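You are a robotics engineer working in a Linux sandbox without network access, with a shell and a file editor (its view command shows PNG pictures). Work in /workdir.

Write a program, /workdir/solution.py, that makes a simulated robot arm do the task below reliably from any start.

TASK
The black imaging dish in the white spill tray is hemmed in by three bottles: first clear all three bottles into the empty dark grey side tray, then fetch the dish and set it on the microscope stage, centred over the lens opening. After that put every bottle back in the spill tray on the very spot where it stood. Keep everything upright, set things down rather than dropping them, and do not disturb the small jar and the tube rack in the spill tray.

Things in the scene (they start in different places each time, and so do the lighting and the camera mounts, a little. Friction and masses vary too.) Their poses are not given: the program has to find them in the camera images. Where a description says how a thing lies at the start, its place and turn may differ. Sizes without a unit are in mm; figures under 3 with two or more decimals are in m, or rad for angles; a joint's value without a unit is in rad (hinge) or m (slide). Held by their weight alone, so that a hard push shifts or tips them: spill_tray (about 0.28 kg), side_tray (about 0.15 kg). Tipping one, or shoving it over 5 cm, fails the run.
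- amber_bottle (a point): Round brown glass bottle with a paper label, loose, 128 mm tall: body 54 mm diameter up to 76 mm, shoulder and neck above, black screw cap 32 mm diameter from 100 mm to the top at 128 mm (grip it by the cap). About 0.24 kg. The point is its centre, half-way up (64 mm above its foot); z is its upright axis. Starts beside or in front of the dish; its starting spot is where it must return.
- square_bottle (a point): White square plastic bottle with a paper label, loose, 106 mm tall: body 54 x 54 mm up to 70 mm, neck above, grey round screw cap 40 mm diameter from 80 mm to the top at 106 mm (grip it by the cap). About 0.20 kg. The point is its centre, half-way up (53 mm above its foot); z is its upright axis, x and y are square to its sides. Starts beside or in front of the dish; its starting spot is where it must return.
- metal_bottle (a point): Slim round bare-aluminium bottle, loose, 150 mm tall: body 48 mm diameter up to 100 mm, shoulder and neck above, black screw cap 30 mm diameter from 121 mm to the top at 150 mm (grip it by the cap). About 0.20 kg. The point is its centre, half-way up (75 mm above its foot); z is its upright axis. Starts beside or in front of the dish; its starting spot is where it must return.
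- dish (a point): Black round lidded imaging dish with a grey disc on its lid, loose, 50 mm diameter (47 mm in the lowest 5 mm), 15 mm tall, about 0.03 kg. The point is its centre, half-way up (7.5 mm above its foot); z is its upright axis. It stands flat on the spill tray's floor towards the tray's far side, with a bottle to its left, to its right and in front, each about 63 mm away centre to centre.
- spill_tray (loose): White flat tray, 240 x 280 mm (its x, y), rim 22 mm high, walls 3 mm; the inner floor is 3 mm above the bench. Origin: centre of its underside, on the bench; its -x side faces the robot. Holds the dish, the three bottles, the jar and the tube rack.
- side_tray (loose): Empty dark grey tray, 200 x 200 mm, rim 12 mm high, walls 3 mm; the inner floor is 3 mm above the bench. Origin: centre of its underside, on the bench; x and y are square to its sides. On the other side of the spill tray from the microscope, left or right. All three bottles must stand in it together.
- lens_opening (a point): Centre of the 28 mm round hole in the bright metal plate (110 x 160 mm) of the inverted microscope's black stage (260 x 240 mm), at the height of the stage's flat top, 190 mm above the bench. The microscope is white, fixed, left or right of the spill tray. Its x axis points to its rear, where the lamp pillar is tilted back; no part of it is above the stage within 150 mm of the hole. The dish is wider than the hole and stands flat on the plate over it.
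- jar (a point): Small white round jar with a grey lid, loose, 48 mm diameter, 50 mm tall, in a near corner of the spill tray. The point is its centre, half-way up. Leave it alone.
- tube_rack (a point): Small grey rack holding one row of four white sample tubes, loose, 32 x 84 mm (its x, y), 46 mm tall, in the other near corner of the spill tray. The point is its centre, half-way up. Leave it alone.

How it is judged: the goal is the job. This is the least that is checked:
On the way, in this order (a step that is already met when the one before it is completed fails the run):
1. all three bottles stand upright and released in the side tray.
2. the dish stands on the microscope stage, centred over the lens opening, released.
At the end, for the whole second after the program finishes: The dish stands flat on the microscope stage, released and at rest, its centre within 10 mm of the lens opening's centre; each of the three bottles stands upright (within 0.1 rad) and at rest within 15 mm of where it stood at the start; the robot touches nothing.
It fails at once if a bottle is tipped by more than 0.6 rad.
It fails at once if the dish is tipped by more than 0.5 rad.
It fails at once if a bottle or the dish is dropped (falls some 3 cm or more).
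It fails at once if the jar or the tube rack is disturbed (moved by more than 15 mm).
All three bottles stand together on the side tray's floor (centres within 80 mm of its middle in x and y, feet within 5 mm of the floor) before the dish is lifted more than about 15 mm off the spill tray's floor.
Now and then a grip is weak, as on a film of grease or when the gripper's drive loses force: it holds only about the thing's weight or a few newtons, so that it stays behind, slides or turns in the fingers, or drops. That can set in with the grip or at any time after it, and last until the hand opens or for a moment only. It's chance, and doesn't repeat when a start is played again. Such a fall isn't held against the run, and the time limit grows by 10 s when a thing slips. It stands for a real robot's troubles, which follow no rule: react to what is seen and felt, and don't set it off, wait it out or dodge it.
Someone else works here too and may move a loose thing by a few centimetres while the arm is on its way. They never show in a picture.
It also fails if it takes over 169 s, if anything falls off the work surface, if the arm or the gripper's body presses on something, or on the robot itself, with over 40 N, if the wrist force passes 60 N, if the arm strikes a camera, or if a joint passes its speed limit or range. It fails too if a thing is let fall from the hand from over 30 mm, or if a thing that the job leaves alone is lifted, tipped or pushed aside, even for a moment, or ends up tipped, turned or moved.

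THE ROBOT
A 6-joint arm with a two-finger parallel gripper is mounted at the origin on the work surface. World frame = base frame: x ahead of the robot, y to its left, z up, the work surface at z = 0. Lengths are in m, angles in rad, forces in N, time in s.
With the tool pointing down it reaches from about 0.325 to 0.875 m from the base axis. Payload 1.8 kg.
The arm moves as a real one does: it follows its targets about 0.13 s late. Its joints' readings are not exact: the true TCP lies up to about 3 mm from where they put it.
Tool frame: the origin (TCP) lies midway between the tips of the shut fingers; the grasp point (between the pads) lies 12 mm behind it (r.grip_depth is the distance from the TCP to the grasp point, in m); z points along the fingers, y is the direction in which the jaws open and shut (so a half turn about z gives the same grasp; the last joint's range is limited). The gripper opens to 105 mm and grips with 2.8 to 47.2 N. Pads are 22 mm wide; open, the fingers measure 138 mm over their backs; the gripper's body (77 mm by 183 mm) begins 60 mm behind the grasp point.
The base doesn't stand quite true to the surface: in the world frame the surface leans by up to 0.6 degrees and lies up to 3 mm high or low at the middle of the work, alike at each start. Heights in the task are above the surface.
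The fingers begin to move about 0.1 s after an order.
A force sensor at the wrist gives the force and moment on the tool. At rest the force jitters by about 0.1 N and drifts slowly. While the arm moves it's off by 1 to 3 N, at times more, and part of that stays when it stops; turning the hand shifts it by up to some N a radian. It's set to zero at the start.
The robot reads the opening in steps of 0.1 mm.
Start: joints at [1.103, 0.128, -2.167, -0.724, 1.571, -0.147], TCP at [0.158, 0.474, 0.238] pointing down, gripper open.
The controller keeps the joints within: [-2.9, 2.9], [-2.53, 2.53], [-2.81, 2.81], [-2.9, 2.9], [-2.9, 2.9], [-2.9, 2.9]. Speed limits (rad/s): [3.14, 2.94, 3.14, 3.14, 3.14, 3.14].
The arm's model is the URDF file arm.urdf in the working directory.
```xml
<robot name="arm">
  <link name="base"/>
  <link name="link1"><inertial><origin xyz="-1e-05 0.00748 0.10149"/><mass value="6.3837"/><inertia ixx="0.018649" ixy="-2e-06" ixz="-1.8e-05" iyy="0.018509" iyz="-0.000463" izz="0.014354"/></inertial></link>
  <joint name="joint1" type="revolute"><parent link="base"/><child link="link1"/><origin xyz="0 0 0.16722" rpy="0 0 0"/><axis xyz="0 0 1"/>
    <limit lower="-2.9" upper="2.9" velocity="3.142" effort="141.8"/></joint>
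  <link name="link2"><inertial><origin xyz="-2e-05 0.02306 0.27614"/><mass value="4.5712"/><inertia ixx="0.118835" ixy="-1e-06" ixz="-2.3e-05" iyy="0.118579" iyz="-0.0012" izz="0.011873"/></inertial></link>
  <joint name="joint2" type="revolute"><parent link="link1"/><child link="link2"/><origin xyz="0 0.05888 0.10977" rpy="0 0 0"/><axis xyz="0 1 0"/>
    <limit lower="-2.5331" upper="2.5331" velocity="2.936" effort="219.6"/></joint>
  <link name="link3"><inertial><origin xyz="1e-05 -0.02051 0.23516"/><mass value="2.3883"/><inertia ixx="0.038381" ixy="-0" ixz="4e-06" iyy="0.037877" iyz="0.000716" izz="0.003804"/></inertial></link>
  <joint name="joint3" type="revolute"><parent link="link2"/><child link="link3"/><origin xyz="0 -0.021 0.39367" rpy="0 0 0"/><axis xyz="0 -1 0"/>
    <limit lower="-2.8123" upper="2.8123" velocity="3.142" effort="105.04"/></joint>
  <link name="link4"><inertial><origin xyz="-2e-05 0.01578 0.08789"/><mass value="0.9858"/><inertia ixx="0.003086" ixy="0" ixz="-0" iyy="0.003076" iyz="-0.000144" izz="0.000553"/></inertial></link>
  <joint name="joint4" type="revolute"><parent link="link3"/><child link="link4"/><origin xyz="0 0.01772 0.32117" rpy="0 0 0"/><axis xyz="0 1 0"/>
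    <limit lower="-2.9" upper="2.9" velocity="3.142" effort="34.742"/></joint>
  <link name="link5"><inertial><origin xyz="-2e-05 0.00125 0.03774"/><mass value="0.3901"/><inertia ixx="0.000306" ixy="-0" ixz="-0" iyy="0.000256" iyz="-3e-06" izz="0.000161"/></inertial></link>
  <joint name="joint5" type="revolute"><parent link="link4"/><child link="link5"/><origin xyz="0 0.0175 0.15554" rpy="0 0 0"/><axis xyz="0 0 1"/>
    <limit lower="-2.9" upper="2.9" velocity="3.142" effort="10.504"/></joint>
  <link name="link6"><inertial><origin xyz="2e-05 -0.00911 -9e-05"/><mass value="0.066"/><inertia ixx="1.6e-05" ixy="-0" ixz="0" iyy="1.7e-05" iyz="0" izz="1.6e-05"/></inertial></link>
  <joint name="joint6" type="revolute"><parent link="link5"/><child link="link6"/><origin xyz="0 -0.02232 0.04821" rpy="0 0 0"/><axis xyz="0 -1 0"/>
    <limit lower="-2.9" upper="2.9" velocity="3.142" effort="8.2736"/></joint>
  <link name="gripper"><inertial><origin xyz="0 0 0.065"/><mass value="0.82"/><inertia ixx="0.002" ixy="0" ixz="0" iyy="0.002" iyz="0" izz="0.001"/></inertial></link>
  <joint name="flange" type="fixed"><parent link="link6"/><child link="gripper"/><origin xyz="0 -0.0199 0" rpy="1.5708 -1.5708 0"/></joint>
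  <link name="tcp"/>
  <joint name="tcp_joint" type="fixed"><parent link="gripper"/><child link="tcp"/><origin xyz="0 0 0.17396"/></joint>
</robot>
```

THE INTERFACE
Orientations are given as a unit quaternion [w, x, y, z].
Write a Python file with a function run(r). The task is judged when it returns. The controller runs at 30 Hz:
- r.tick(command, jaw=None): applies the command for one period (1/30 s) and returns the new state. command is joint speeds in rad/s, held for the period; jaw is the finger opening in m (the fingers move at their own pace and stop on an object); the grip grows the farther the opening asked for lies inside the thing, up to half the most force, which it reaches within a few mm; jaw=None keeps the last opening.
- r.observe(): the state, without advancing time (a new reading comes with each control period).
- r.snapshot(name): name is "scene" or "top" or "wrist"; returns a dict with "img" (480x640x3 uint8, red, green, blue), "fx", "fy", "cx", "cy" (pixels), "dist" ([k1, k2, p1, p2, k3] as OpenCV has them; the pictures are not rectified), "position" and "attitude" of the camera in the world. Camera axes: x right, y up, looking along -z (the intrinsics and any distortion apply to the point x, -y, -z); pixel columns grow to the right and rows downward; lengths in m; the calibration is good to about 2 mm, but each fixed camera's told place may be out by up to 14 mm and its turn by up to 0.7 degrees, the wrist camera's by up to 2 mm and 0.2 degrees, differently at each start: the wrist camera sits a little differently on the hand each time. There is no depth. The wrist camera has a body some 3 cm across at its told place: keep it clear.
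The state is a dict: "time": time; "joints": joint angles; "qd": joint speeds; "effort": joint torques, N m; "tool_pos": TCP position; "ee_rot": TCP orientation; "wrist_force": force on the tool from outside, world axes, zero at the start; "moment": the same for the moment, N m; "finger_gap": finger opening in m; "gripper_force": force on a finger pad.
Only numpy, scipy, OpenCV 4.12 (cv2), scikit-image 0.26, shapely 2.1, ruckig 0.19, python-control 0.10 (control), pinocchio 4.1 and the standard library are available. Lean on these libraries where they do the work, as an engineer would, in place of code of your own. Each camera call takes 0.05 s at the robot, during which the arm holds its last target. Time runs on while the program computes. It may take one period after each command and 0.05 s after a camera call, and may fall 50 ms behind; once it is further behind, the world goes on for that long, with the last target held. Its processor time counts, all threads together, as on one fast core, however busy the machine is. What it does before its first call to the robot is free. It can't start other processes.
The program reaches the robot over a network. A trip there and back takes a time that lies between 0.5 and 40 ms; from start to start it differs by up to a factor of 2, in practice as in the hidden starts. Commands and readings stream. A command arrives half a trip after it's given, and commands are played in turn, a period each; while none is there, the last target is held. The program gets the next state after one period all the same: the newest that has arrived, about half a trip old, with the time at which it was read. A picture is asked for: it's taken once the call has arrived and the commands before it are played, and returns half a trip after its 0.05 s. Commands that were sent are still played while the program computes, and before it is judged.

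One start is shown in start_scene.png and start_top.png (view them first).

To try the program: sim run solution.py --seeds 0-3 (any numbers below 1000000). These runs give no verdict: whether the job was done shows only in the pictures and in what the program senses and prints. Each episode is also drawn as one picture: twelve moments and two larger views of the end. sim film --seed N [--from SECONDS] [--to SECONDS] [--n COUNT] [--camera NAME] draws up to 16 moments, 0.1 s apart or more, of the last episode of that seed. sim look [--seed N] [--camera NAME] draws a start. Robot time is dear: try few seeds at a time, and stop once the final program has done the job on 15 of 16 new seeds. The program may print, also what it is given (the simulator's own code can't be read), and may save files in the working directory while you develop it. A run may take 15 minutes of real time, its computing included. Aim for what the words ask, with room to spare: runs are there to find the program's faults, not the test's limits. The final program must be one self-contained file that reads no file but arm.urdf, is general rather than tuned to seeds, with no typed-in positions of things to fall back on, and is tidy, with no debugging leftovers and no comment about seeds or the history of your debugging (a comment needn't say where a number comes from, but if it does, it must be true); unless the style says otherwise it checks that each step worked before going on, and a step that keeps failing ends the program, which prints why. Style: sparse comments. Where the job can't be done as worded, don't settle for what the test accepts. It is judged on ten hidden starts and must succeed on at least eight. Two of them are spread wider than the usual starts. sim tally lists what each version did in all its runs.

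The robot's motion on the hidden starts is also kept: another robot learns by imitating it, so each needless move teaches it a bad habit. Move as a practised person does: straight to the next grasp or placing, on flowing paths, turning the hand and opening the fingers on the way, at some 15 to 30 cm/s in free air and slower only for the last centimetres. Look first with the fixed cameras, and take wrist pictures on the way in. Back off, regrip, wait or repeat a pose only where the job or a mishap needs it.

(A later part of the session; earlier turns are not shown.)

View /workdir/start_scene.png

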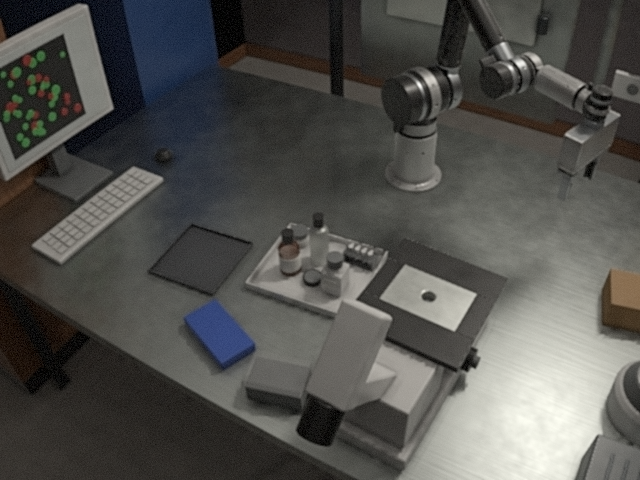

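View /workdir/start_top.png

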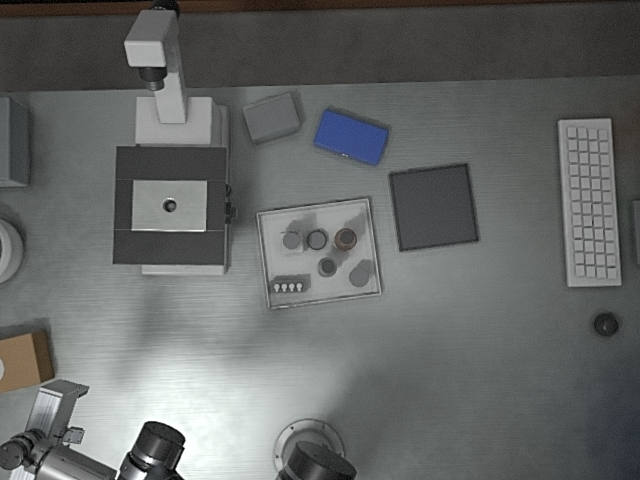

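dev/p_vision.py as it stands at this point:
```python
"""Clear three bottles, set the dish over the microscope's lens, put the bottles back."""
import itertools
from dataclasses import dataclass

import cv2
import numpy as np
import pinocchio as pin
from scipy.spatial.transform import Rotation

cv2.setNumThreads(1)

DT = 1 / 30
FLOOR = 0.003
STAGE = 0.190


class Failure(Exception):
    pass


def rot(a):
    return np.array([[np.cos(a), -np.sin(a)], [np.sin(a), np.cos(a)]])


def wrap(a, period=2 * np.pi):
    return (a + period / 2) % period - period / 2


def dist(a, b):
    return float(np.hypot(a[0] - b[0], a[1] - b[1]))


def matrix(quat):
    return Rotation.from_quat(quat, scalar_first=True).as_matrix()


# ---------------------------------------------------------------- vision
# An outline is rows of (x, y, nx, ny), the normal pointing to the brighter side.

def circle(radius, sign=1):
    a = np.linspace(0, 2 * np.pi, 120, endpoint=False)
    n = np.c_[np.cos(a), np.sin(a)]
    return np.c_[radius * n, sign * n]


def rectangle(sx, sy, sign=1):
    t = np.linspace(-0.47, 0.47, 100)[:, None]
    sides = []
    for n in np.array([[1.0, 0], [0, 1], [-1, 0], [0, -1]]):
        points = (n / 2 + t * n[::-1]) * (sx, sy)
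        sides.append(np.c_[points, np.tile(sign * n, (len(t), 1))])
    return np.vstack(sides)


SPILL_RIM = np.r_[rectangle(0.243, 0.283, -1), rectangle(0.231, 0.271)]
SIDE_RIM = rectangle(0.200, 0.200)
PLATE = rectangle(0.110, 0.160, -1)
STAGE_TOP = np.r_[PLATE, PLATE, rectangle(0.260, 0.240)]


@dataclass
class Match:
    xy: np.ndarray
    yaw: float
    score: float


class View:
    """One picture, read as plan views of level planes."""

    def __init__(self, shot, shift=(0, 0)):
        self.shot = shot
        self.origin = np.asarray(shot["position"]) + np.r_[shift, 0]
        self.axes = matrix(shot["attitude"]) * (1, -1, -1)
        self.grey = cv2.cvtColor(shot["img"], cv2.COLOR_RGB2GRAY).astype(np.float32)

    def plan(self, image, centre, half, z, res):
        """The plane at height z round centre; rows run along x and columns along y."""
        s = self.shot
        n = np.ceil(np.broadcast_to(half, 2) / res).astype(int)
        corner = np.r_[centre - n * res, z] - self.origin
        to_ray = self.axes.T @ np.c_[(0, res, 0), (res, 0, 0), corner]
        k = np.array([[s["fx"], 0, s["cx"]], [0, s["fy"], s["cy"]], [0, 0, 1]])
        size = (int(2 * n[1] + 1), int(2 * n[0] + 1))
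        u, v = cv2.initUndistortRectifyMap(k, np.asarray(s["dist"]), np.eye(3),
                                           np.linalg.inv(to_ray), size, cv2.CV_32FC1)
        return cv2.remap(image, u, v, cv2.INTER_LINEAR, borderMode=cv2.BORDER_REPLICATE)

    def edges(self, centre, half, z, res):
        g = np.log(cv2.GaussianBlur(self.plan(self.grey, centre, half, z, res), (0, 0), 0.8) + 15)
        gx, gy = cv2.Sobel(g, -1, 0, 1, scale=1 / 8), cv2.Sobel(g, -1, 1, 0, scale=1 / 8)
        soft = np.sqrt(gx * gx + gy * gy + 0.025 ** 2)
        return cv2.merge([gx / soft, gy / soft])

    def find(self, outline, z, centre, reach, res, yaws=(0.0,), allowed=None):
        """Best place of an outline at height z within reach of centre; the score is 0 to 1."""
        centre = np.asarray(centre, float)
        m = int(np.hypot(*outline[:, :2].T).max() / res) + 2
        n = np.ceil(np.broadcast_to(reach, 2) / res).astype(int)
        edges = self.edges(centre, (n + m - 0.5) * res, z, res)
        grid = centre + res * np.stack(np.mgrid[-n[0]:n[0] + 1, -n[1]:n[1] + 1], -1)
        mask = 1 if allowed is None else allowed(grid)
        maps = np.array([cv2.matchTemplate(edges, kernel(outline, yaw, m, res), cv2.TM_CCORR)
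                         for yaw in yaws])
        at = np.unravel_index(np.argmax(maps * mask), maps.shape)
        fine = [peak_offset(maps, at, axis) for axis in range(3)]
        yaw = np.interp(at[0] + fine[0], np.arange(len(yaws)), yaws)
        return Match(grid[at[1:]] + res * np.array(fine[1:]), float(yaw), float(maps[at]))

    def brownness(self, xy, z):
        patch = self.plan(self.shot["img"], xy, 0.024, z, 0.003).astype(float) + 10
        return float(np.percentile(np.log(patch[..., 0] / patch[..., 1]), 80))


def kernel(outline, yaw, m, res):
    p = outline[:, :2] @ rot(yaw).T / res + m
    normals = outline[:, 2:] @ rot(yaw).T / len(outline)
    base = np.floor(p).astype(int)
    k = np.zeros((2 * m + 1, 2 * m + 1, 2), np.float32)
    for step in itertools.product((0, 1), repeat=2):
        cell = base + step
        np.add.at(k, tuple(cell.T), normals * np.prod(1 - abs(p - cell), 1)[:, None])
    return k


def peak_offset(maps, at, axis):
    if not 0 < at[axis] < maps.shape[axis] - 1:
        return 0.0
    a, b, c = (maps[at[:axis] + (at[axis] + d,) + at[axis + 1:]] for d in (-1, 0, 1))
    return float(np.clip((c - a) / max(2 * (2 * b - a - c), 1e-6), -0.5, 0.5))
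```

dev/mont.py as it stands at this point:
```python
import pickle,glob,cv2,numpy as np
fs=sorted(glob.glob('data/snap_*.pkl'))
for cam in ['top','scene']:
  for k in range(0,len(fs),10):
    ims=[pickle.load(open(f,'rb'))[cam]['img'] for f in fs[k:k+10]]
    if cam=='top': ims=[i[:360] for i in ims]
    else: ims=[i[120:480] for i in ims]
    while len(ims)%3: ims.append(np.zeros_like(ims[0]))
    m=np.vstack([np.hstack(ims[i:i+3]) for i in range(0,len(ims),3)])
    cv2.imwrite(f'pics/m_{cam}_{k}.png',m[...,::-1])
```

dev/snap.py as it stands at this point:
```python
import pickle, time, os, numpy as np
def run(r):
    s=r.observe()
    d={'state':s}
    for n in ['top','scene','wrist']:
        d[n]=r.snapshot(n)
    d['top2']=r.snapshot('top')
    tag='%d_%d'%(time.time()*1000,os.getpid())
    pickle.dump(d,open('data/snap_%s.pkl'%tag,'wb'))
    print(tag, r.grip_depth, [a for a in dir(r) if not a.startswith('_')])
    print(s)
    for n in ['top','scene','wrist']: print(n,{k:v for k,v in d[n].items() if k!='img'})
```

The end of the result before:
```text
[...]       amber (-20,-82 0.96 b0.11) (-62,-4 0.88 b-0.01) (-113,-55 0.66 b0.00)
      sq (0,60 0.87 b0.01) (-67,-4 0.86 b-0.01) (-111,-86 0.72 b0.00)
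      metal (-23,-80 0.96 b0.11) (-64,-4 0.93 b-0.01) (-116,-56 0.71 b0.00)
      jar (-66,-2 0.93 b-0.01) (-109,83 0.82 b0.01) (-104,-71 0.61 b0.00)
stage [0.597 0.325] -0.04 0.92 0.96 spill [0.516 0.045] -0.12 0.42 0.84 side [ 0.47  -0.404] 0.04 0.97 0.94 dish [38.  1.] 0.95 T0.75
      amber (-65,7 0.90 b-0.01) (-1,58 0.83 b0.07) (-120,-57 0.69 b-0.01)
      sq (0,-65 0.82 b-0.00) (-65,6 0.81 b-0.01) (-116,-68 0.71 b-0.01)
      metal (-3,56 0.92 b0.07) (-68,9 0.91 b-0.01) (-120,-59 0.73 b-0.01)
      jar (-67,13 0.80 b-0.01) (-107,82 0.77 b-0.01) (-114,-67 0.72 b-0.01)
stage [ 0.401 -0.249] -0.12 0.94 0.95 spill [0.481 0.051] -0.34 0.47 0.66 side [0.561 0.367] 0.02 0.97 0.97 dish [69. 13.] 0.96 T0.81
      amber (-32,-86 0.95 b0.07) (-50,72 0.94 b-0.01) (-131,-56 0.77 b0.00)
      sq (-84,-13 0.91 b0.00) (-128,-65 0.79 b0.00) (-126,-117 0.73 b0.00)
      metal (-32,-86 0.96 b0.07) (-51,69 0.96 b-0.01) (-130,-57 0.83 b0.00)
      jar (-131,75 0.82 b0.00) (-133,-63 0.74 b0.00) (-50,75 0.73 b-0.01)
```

```bash
cd /workdir; cat > dev/p_rest.py <<'E'


# ---------------------------------------------------------------- motion
# A pose is (x, y, z, yaw) of the TCP, the tool pointing down.

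CRUISE = 0.28
ACCEL = 0.9
TURN_ARM = 0.16
SMOOTHING = np.hanning(9)[1:-1] / np.hanning(9).sum()


class Route:
    """A path with a speed limit along it that tapers off towards its end."""

    def __init__(self, poses, creep=0.0):
        if creep:
            poses = np.vstack([poses, poses[-1] - (0, 0, creep, 0)])
        along = np.r_[0, np.cumsum(np.linalg.norm(np.diff(poses, axis=0) * (1, 1, 1, TURN_ARM), axis=1))]
        self.s = np.linspace(0, along[-1] + 1e-6, max(int(along[-1] / 0.003), 3))
        self.poses = np.array([np.interp(self.s, along, c) for c in poses.T]).T
        self.end = self.s[-1] - creep
        self.at = 0.0
        ds = self.s[1]
        bend = np.linalg.norm(np.gradient(np.gradient(self.poses[:, :3], ds, axis=0), ds, axis=0), axis=1)
        v = np.clip(np.sqrt(ACCEL / (bend + 1e-6)), 0.08, CRUISE)
        v = np.minimum(v, (0.016 if creep else 0.03) + 2.4 * np.maximum(self.end - self.s, 0))
        self.speed = np.sqrt(np.minimum.accumulate((v * v + 2 * ACCEL * self.s)[::-1])[::-1] - 2 * ACCEL * self.s)

    def pose(self):
        return np.array([np.interp(self.at, self.s, c) for c in self.poses.T])

    def shift(self, xy):
        """Ease the rest of the route sideways."""
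        span = max(0.5 * (self.end - self.at), 0.005)
        self.poses[:, :2] += np.outer(np.clip((self.s - self.at) / span, 0, 1), xy)


class Arm:
    def __init__(self, r):
        self.model = pin.buildModelFromUrdf("arm.urdf")
        self.data = self.model.createData()
        self.tcp = self.model.getFrameId("tcp")
        self.r = r
        self.state = r.observe()
        self.q = np.array(self.state["joints"])
        self.jaw = 0.105
        self.forces = deque([np.array(self.state["wrist_force"])] * 12, maxlen=12)
        self.halt()

    def felt_pose(self):
        x_axis = matrix(self.state["ee_rot"])[:, 0]
        return np.r_[self.state["tool_pos"], np.arctan2(x_axis[1], x_axis[0])]

    def halt(self):
        """Drop what is left of the move and hold the place where the hand is."""
        self.pose = self.felt_pose()
        self.speed = 0.0
        self.recent = deque([self.pose] * len(SMOOTHING), maxlen=len(SMOOTHING))

    def solve(self, pose):
        c, s = np.cos(pose[3]), np.sin(pose[3])
        want = np.array([[c, s, 0], [s, -c, 0], [0, 0, -1]])
        q = self.q.copy()
        for _ in range(3):
            pin.framesForwardKinematics(self.model, self.data, q)
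            now = self.data.oMf[self.tcp]
            error = np.r_[pose[:3] - now.translation, pin.log3(want @ now.rotation.T)]
            j = pin.computeFrameJacobian(self.model, self.data, q, self.tcp, pin.LOCAL_WORLD_ALIGNED)
            q += j.T @ np.linalg.solve(j @ j.T + 1e-5 * np.eye(6), error)
        return np.clip(q, self.model.lowerPositionLimit + 0.05, self.model.upperPositionLimit - 0.05)

    def step(self):
        self.recent.append(self.pose)
        qd = (self.solve(SMOOTHING @ np.array(self.recent)) - self.q) / DT
        qd /= max(1.0, np.max(abs(qd) / (0.7 * self.model.velocityLimit)))
        self.q += qd * DT
        self.state = self.r.tick(qd, self.jaw)
        self.forces.append(np.array(self.state["wrist_force"]))

    def follow(self, route):
        """Move along a route, yielding the distance left to its goal after each period."""
        while route.at < route.s[-1]:
            self.speed = min(self.speed + ACCEL * DT, np.interp(route.at, route.s, route.speed))
            route.at += self.speed * DT
            self.pose = route.pose()
            self.step()
            yield route.end - route.at
        self.speed = 0.0

    def push(self):
        """Fresh force on the hand: the sensor's slow errors are taken out."""
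        f = np.array(self.forces)
        return f[-1] - np.median(f[:7], axis=0)

    def wait(self, seconds, until=lambda: False):
        self.speed = 0.0
        for _ in range(round(seconds / DT)):
            self.step()
            if until():
                return True
        return False


# ---------------------------------------------------------------- planning
# An obstacle is an upright cylinder (x, y, radius, top).

MARGIN = 0.012


def block(frame, x0, x1, y0, y1, top, pitch=0.03):
    """Cylinders that fill a box given in a frame."""
    r = 0.55 * pitch
    xs, ys = (np.linspace(a + 0.4 * pitch, b - 0.4 * pitch, max(int((b - a) / pitch) + 1, 1))
              for a, b in ((x0, x1), (y0, y1)))
    xy = np.array(list(itertools.product(xs, ys))) @ rot(frame.yaw).T + frame.xy
    return np.c_[xy, np.full(len(xy), r), np.full(len(xy), top)]


def hand_shape(opening, load=None):
    """Parts as (x, y, half x, half y, rounding, underside) in the hand's frame."""
    parts = [(0, 0, 0.039, 0.092, 0, 0.071), (0.065, 0, 0.030, 0.025, 0, 0.130)]
    parts += [(0, side * (opening / 2 + 0.008), 0.013, 0.009, 0, 0) for side in (-1, 1)]
    if load:
        parts.append((0, 0, 0, 0, load.radius, -load.grip_height))
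    return np.array(parts, float)


def clearance(poses, parts, obstacles):
    """Least gap between the hand and the obstacles, by pose and part."""
    lo, hi = poses[:, :2].min(0) - 0.15, poses[:, :2].max(0) + 0.15
    near = obstacles[((obstacles[:, :2] > lo) & (obstacles[:, :2] < hi)).all(1)]
    dx, dy = near[:, 0] - poses[:, :1], near[:, 1] - poses[:, 1:2]
    c, s = np.cos(poses[:, 3:]), np.sin(poses[:, 3:])
    x, y, over = c * dx + s * dy, c * dy - s * dx, poses[:, 2:3] - near[:, 3]
    gaps = []
    for px, py, hx, hy, rounding, under in parts:
        ex, ey = np.maximum(abs(x - px) - hx, 0), np.maximum(abs(y - py) - hy, 0)
        beside = np.sqrt(ex * ex + ey * ey) - rounding - near[:, 2]
        gaps.append(np.maximum(beside, over + under).min(1, initial=0.05))
    return np.array(gaps).T


def arch(start, goal, height, bow, sweep):
    """Straight up, over at a height with rounded corners and a sideways bow, and straight down."""
    span = dist(start, goal)
    t = np.linspace(0, 1, 11)[:, None]
    ends = []
    for z, straight in ((start[2], 0.010), (goal[2], 0.020)):
        rise = height - z
        knee = z + min(straight, rise / 2)
        run = min(sweep * max(rise, 0.02), 0.45 * span) / max(span, 1e-6)
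        corner = (1 - t) ** 2 * (0, knee) + 2 * t * (1 - t) * (0, height) + t ** 2 * (run, height)
        ends.append(np.vstack([(0, z), corner]))
    level = np.linspace(ends[0][-1], (1 - ends[1][-1, 0], height), int(span / 0.015) + 3)[1:-1]
    u, z = np.vstack([ends[0], level, (ends[1] * (-1, 1) + (1, 0))[::-1]]).T
    way = goal[:2] - start[:2]
    xy = start[:2] + np.outer(u, way) + np.outer(4 * u * (1 - u) * bow, rot(np.pi / 2) @ way / max(span, 1e-6))
    return np.c_[xy, z, start[3] + (goal[3] - start[3]) * u * u * (3 - 2 * u)]


def plan(start, goal, parts, obstacles, lowest):
    """The lowest, straightest arch that keeps clear."""
    need = np.minimum(MARGIN, clearance(np.array([start, goal]), parts, obstacles).min(0) - 0.002)
    inner = min(0.34, np.hypot(*start[:2]), np.hypot(*goal[:2])) - 0.002
    lowest = max(lowest, start[2], goal[2])
    options = itertools.product((0, 0.012, 0.03, 0.05, 0.08, 0.12, 0.17), (0, 0.03, -0.03, 0.07, -0.07), (2.0, 0.8, 0.3))
    for extra, bow, sweep in sorted(options, key=lambda o: o[0] + 0.8 * abs(o[1]) + 0.008 / o[2]):
        poses = arch(start, goal, lowest + extra, bow, sweep)
        if np.hypot(*poses[:, :2].T).min() > inner and (clearance(poses, parts, obstacles) >= need).all():
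            return poses
    raise Failure("no clear path to (%.3f, %.3f)" % tuple(goal[:2]))


def best_yaw(xy, z, parts, obstacles, wanted):
    """The hand's turn nearest the wanted one that leaves it room, and its cost."""
    yaws = wanted + np.linspace(-np.pi, np.pi, 73)
    yaws = yaws[abs(yaws - np.arctan2(xy[1], xy[0])) < 2.1]
    poses = np.c_[np.tile(np.r_[xy, z], (len(yaws), 1)), yaws]
    short = np.maximum(0.018 - clearance(poses, parts[:4], obstacles), 0).sum(1)
    cost = abs(yaws - wanted) + 200 * short
    return yaws[cost.argmin()], cost.min()


# ---------------------------------------------------------------- the job

@dataclass(eq=False)
class Thing:
    name: str
    height: float
    width: float
    radius: float
    shoulder: float
    grip_height: float
    outline: np.ndarray
    xy: np.ndarray = None
    level: float = FLOOR
    home: np.ndarray = None
    twist: float = 0.0

    @property
    def top(self):
        return self.level + self.height

    def cylinders(self):
        return [(*self.xy, self.width / 2, self.top), (*self.xy, self.radius, self.level + self.shoulder)]


def inside(frame, half):
    return lambda p: (abs((p - frame.xy) @ rot(frame.yaw)) < half).all(-1)


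def apart(points, gap):
    return lambda p: np.all([np.linalg.norm(p - q, axis=-1) > gap for q in points], 0)


class Job:
    def __init__(self, r):
        self.amber = Thing("amber bottle", 0.128, 0.032, 0.027, 0.095, 0.104, circle(0.016))
        self.square = Thing("square bottle", 0.106, 0.040, 0.037, 0.075, 0.083, circle(0.020))
        self.metal = Thing("metal bottle", 0.150, 0.030, 0.024, 0.116, 0.126, circle(0.015))
        self.dish = Thing("dish", 0.015, 0.050, 0.025, 0.015, 0.004, np.r_[circle(0.0255), circle(0.020, -1)])
        self.bottles = [self.amber, self.square, self.metal]
        self.things = self.bottles + [self.dish]
        self.r = r
        self.arm = Arm(r)
        self.shift = None

    def log(self, text):
        print("%5.1f s  %s" % (self.arm.state["time"], text))

    def survey(self, view):
        """Find everything in the overhead picture."""
        def sure(match, least, name):
            if match.score < least:
                raise Failure("cannot find the " + name)
            return match

        def frame(name, outline, z, centre, reach, res, least):
            m = view.find(outline, z, centre, reach, res, np.arange(-0.91, 0.92, 14 * res))
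            return sure(view.find(outline, z, m.xy, 2 * res, 0.002, m.yaw + np.linspace(-12, 12, 5) * res), least, name)

        dish = self.dish
        self.stage = frame("microscope", STAGE_TOP, STAGE, (0.5, 0), (0.3, 0.75), 0.007, 0.55)
        away = -np.sign(self.stage.xy[1])
        off_stage = lambda p: ~inside(self.stage, (0.6, 0.16))(p)
        dish.xy = sure(view.find(dish.outline, dish.top, (0.58, 0), (0.28, 0.32), 0.002, allowed=off_stage), 0.7, dish.name).xy
        self.spill = frame("spill tray", SPILL_RIM, 0.022, dish.xy, 0.1, 0.003, 0.25)
        self.side = frame("side tray", SIDE_RIM, 0.012, (0.5, self.spill.xy[1] + away * 0.45), (0.3, 0.27), 0.007, 0.6)

        def cap(bottle, taken, least):
            def allowed(p):
                local = (p - self.spill.xy) @ rot(self.spill.yaw)
                corner = (local[..., 0] < -0.04) & (abs(local[..., 1]) > 0.035) | (local[..., 0] < -0.08)
                return inside(self.spill, (0.105, 0.125))(p) & ~corner & apart([dish.xy] + taken, 0.042)(p)
            return sure(view.find(bottle.outline, bottle.top, dish.xy, 0.125, 0.0015, allowed=allowed), least, bottle.name).xy

        first = cap(self.metal, [], 0.7)
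        black = sorted([first, cap(self.metal, [first], 0.7)], key=lambda xy: view.brownness(xy, 0.09))
        self.metal.xy = black[0]
        self.amber.xy = view.find(self.amber.outline, self.amber.top, black[1], 0.009, 0.0015).xy
        self.square.xy = cap(self.square, black, 0.5)
        for thing in self.things:
            thing.home = thing.xy.copy()

    def register(self, view):
        """Take out the overhead camera's mounting error, by how far off the wrist camera sees the group."""
        total = sum(view.scores(t.outline, t.top, t.xy, 0.045, 0.0015)[0][0] for t in self.things)
        rough = (np.array(np.unravel_index(total.argmax(), total.shape)) - len(total) // 2) * 0.0015
        seen = [(t, view.find(t.outline, t.top, t.xy + rough, 0.005, 0.001)) for t in self.things]
        print("register", rough, [(t.name, (m.xy - t.xy).round(4), round(m.score, 2)) for t, m in seen])
        shifts = [m.xy - t.xy for t, m in seen if m.score > 0.55]
        if len(shifts) < 2:
            return
        self.shift = np.median(shifts, axis=0)
        for item in self.things + [self.stage, self.spill, self.side]:
            item.xy = item.xy + self.shift
        for thing in self.things:
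            thing.home = thing.home + self.shift

    def obstacles(self, without=None):
        rows = [c for t in self.things if t is not without for c in t.cylinders()]
        return np.vstack([rows,
                          block(self.spill, -0.11, -0.05, 0.04, 0.13, 0.054),
                          block(self.spill, -0.11, -0.05, -0.13, -0.04, 0.054),
                          block(self.stage, -0.135, 0.135, -0.125, 0.125, STAGE, 0.04),
                          block(self.stage, -0.17, 0.30, -0.14, 0.14, 0.14, 0.05),
                          block(self.stage, 0.15, 0.33, -0.10, 0.10, 0.24, 0.05),
                          block(self.stage, 0.15, 0.40, -0.055, 0.055, 0.7, 0.05)])

    def locate(self, view, thing, reach=0.06):
        """Look for a thing where it should be, then round about. Returns whether it was found."""
        z = thing.top
        m = view.find(thing.outline, z, thing.xy, 0.008, 0.001)
        print("   locate", thing.name, (m.xy - thing.xy).round(4), round(m.score, 2), view.origin.round(3))
        if m.score < 0.7:
            o = view.origin
            others = [o[:2] + (t.xy - o[:2]) * (o[2] - z) / (o[2] - t.top) for t in self.things if t is not thing]
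            m = view.find(thing.outline, z, thing.xy, reach, 0.0015, allowed=apart(others, 0.025))
            m = view.find(thing.outline, z, m.xy, 0.004, 0.001)
            print("   wide", thing.name, (m.xy - thing.xy).round(4), round(m.score, 2))
            if m.score < 0.7:
                return False
        thing.xy = m.xy
        return True

    def wrist(self):
        return View(self.r.snapshot("wrist"))

    def reach_for(self, thing):
        arm = self.arm
        arm.jaw = opening = thing.width + 0.030
        parts = hand_shape(opening)
        depth = thing.height - thing.grip_height
        looks = [0.16, depth + 0.022]
        if self.shift is None:
            looks.insert(0, 0.22)
        for _ in range(5):
            aim, z = thing.xy, thing.level + thing.grip_height
            yaw, _ = best_yaw(aim, z, parts, self.obstacles(thing), arm.pose[3] if self.shift is not None else self.spill.yaw)
            lowest = max(thing.top + 0.035, arm.pose[2] + (0.04 if arm.speed == 0 and self.shift is not None else 0))
            route = Route(plan(arm.pose, np.r_[aim, z, yaw], parts, self.obstacles(), lowest))
            for left in arm.follow(route):
                if np.linalg.norm(arm.push()) > 15:
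                    raise Failure("bump")
                if looks and left < looks[0]:
                    looks.pop(0)
                    view = self.wrist()
                    if self.shift is None:
                        self.register(view)
                        break
                    self.locate(view, thing)
                    if dist(thing.xy, aim) > 0.008:
                        break
                    route.shift(thing.xy - aim)
                    aim = thing.xy
            else:
                arm.wait(0.2)
                return

    def grip(self, thing):
        arm = self.arm
        arm.jaw = thing.width - 0.012
        self.wrist()
        arm.wait(1.5, lambda: arm.state["gripper_force"] > 15)
        arm.wait(0.1)
        self.log("grip %s gap %.4f force %.1f" % (thing.name, arm.state["finger_gap"], arm.state["gripper_force"]))

    def carry(self, thing, target, level, yaw, track=None):
        arm = self.arm
        parts = hand_shape(thing.width, thing)
        start_yaw = arm.pose[3]
        aim = target()
        z = level + thing.grip_height
        yaw, _ = best_yaw(aim, z, hand_shape(thing.width + 0.03), self.obstacles(thing), yaw)
        route = Route(plan(arm.pose, np.r_[aim, z + 0.006, yaw], parts, self.obstacles(thing), z + 0.035), creep=0.016)
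        looks = [0.12, 0.04] if track else []
        for left in arm.follow(route):
            if arm.state["finger_gap"] < thing.width - 0.005:
                raise Failure("lost")
            if looks and left < looks[0]:
                looks.pop(0)
                track(self.wrist())
                route.shift(target() - aim)
                aim = target()
            if left < 0.01 and arm.push()[2] > 3.5:
                break
        pose = arm.felt_pose()
        self.log("down %s dz %.4f push %s" % (thing.name, pose[2] - z, arm.push().round(1)))
        arm.halt()
        thing.xy, thing.level = pose[:2], level
        thing.twist += pose[3] - start_yaw
        arm.jaw = thing.width + 0.030
        self.r.snapshot("top")
        arm.wait(1.0, lambda: arm.state["finger_gap"] > thing.width + 0.015)

    def track(self, frame, outline, z):
        def update(view):
            m = view.find(outline, z, frame.xy, 0.05, 0.003, frame.yaw + np.linspace(-0.04, 0.04, 3))
            print("   track", (m.xy - frame.xy).round(4), round(m.yaw - frame.yaw, 3), round(m.score, 2))
            if m.score > 0.45:
                frame.xy, frame.yaw = m.xy, m.yaw
        return update

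    def run(self):
        arm = self.arm
        self.survey(View(self.r.snapshot("top")))
        way = self.side.xy - self.spill.xy
        order = sorted(self.bottles, key=lambda b: -b.xy @ way)
        corners = sorted(itertools.product((-0.045, 0.045), repeat=2), key=lambda c: -rot(self.side.yaw) @ c @ way)
        for bottle, corner in zip(order, corners):
            self.reach_for(bottle)
            self.grip(bottle)
            self.carry(bottle, lambda: self.side.xy + rot(self.side.yaw) @ corner, FLOOR, arm.pose[3], self.track(self.side, SIDE_RIM, 0.012))
        self.reach_for(self.dish)
        self.grip(self.dish)
        self.carry(self.dish, lambda: self.stage.xy, STAGE, arm.pose[3], self.track(self.stage, PLATE, STAGE))
        for bottle in order[::-1]:
            self.reach_for(bottle)
            self.grip(bottle)
            self.carry(bottle, lambda: bottle.home, FLOOR, arm.pose[3] - bottle.twist)
        for _ in arm.follow(Route(np.array([arm.pose, arm.pose + (0, 0, 0.07, 0)]))):
            pass
        arm.wait(0.3)
        self.wrist()


def run(r):
    try:
        Job(r).run()
    except Failure as why:
        print("stopped:", why)
E
python - <<'E'
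s=open('/workdir/dev/p_vision.py').read()
s=s.replace("import itertools\n","import itertools\nfrom collections import deque\n")
old=s[s.index("    def find("):s.index("        at = np.unravel")]
new='''    def scores(self, outline, z, centre, reach, res, yaws=(0.0,)):
        """How well an outline at height z fits, from 0 to 1, by turn and place; and those places."""
        centre = np.asarray(centre, float)
        m = int(np.hypot(*outline[:, :2].T).max() / res) + 2
        n = np.ceil(np.broadcast_to(reach, 2) / res).astype(int)
        edges = self.edges(centre, (n + m - 0.5) * res, z, res)
        maps = [cv2.matchTemplate(edges, kernel(outline, yaw, m, res), cv2.TM_CCORR) for yaw in yaws]
        return np.array(maps), centre + res * np.stack(np.mgrid[-n[0]:n[0] + 1, -n[1]:n[1] + 1], -1)

    def find(self, outline, z, centre, reach, res, yaws=(0.0,), allowed=None):
        maps, grid = self.scores(outline, z, centre, reach, res, yaws)
        mask = 1 if allowed is None else allowed(grid)
'''
open('/workdir/solution.py','w').write(s.replace(old,new)+open('/workdir/dev/p_rest.py').read())
E
cat > dev/mk.sh <<'E'
#!/bin/bash
# builds dev/logged.py = solution + recorder
cd /workdir
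sed 's/^def run(r):/def _run(r):/' solution.py > dev/logged.py
cat >> dev/logged.py <<'X'


class _Rec:
    def __init__(s, r): s.r=r; s.ticks=[]; s.shots=[]; s.grip_depth=r.grip_depth; s.last=None
    def observe(s):
        s.last=s.r.observe(); return s.last
    def tick(s, c, jaw=None):
        st=s.r.tick(c,jaw); s.last=st; s.ticks.append((np.array(c),jaw,st)); return st
    def snapshot(s, n):
        d=s.r.snapshot(n); s.shots.append((n,s.last['time'],len(s.ticks),d)); return d
def run(r):
    import pickle,time,os
    rec=_Rec(r)
    try: _run(rec)
    finally:
        rec.snapshot('top'); rec.snapshot('scene')
        tag='data/run_%d_%d.pkl'%(time.time()%1000000,os.getpid())
        pickle.dump((rec.ticks,rec.shots),open(tag,'wb')); print('LOG',tag)
X
E
chmod +x dev/mk.sh
cat > dev/t_off.py <<'E'
import sys,pickle,glob,time
sys.path.insert(0,'.')
from solution import *
class R:
    def __init__(s,d): s.d=d
    def observe(s): return s.d['state']
ims=[]
for f in sorted(glob.glob('data/snap_*.pkl')):
    d=pickle.load(open(f,'rb'));j=Job(R(d));t=time.process_time()
    v=View(d['top']);j.survey(v)
    print('%.2f'%(time.process_time()-t),[(t.name[:2],(1000*(t.xy-j.dish.xy)@rot(j.spill.yaw)).round()) for t in j.bottles],round(j.spill.score,2))
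    if len(ims)<6:
        # microscope in its own frame at several heights
        pass
E
python dev/t_off.py
```

```text
0.48 [('am', array([27., 67.])), ('sq', array([ -3., -63.])), ('me', array([-61.,  -0.]))] 0.67
0.53 [('am', array([ 1., 63.])), ('sq', array([  0., -64.])), ('me', array([-90., -12.]))] 0.54
0.52 [('am', array([ -7., -79.])), ('sq', array([ 4., 58.])), ('me', array([-68.,  -6.]))] 0.83
0.49 [('am', array([-10.,  81.])), ('sq', array([-83.,   3.])), ('me', array([-30., -78.]))] 0.85
0.49 [('am', array([-30.,  78.])), ('sq', array([-61.,  -4.])), ('me', array([ -4., -75.]))] 0.88
0.47 [('am', array([-86.,   8.])), ('sq', array([ -5., -63.])), ('me', array([18., 76.]))] 0.54
0.51 [('am', array([ 21., -62.])), ('sq', array([-3., 63.])), ('me', array([-99.,   9.]))] 0.73
0.51 [('am', array([-17.,  65.])), ('sq', array([-82.,   1.])), ('me', array([  1., -82.]))] 0.85
0.47 [('am', array([27., 79.])), ('sq', array([  1., -64.])), ('me', array([-62.,   0.]))] 0.82
0.48 [('am', array([-86., -18.])), ('sq', array([  1., -67.])), ('me', array([-9., 76.]))] 0.89
0.49 [('am', array([-64.,  -2.])), ('sq', array([ 2., 64.])), ('me', array([ 24., -59.]))] 0.7
0.44 [('am', array([ 14., -64.])), ('sq', array([-62.,   0.])), ('me', array([-23.,  81.]))] 0.88
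0.48 [('am', array([14., 78.])), ('sq', array([-62.,   1.])), ('me', array([ 29., -70.]))] 0.59
0.49 [('am', array([  0., -63.])), ('sq', array([-62.,  -5.])), ('me', array([17., 80.]))] 0.42
0.49 [('am', array([-70.,   4.])), ('sq', array([ -1., -61.])), ('me', array([ 8., 66.]))] 0.62
0.52 [('am', array([ 7., 78.])), ('sq', array([ -0., -60.])), ('me', array([-88.,   6.]))] 0.41
0.51 [('am', array([-64.,  -2.])), ('sq', array([-3., 61.])), ('me', array([  9., -72.]))] 0.71
0.48 [('am', array([-20., -83.])), ('sq', array([ 1., 60.])), ('me', array([-64.,  -5.]))] 0.53
0.52 [('am', array([-2., 59.])), ('sq', array([ -1., -65.])), ('me', array([-70.,  10.]))] 0.65
0.51 [('am', array([-32., -87.])), ('sq', array([-84., -14.])), ('me', array([-51.,  69.]))] 0.63
```

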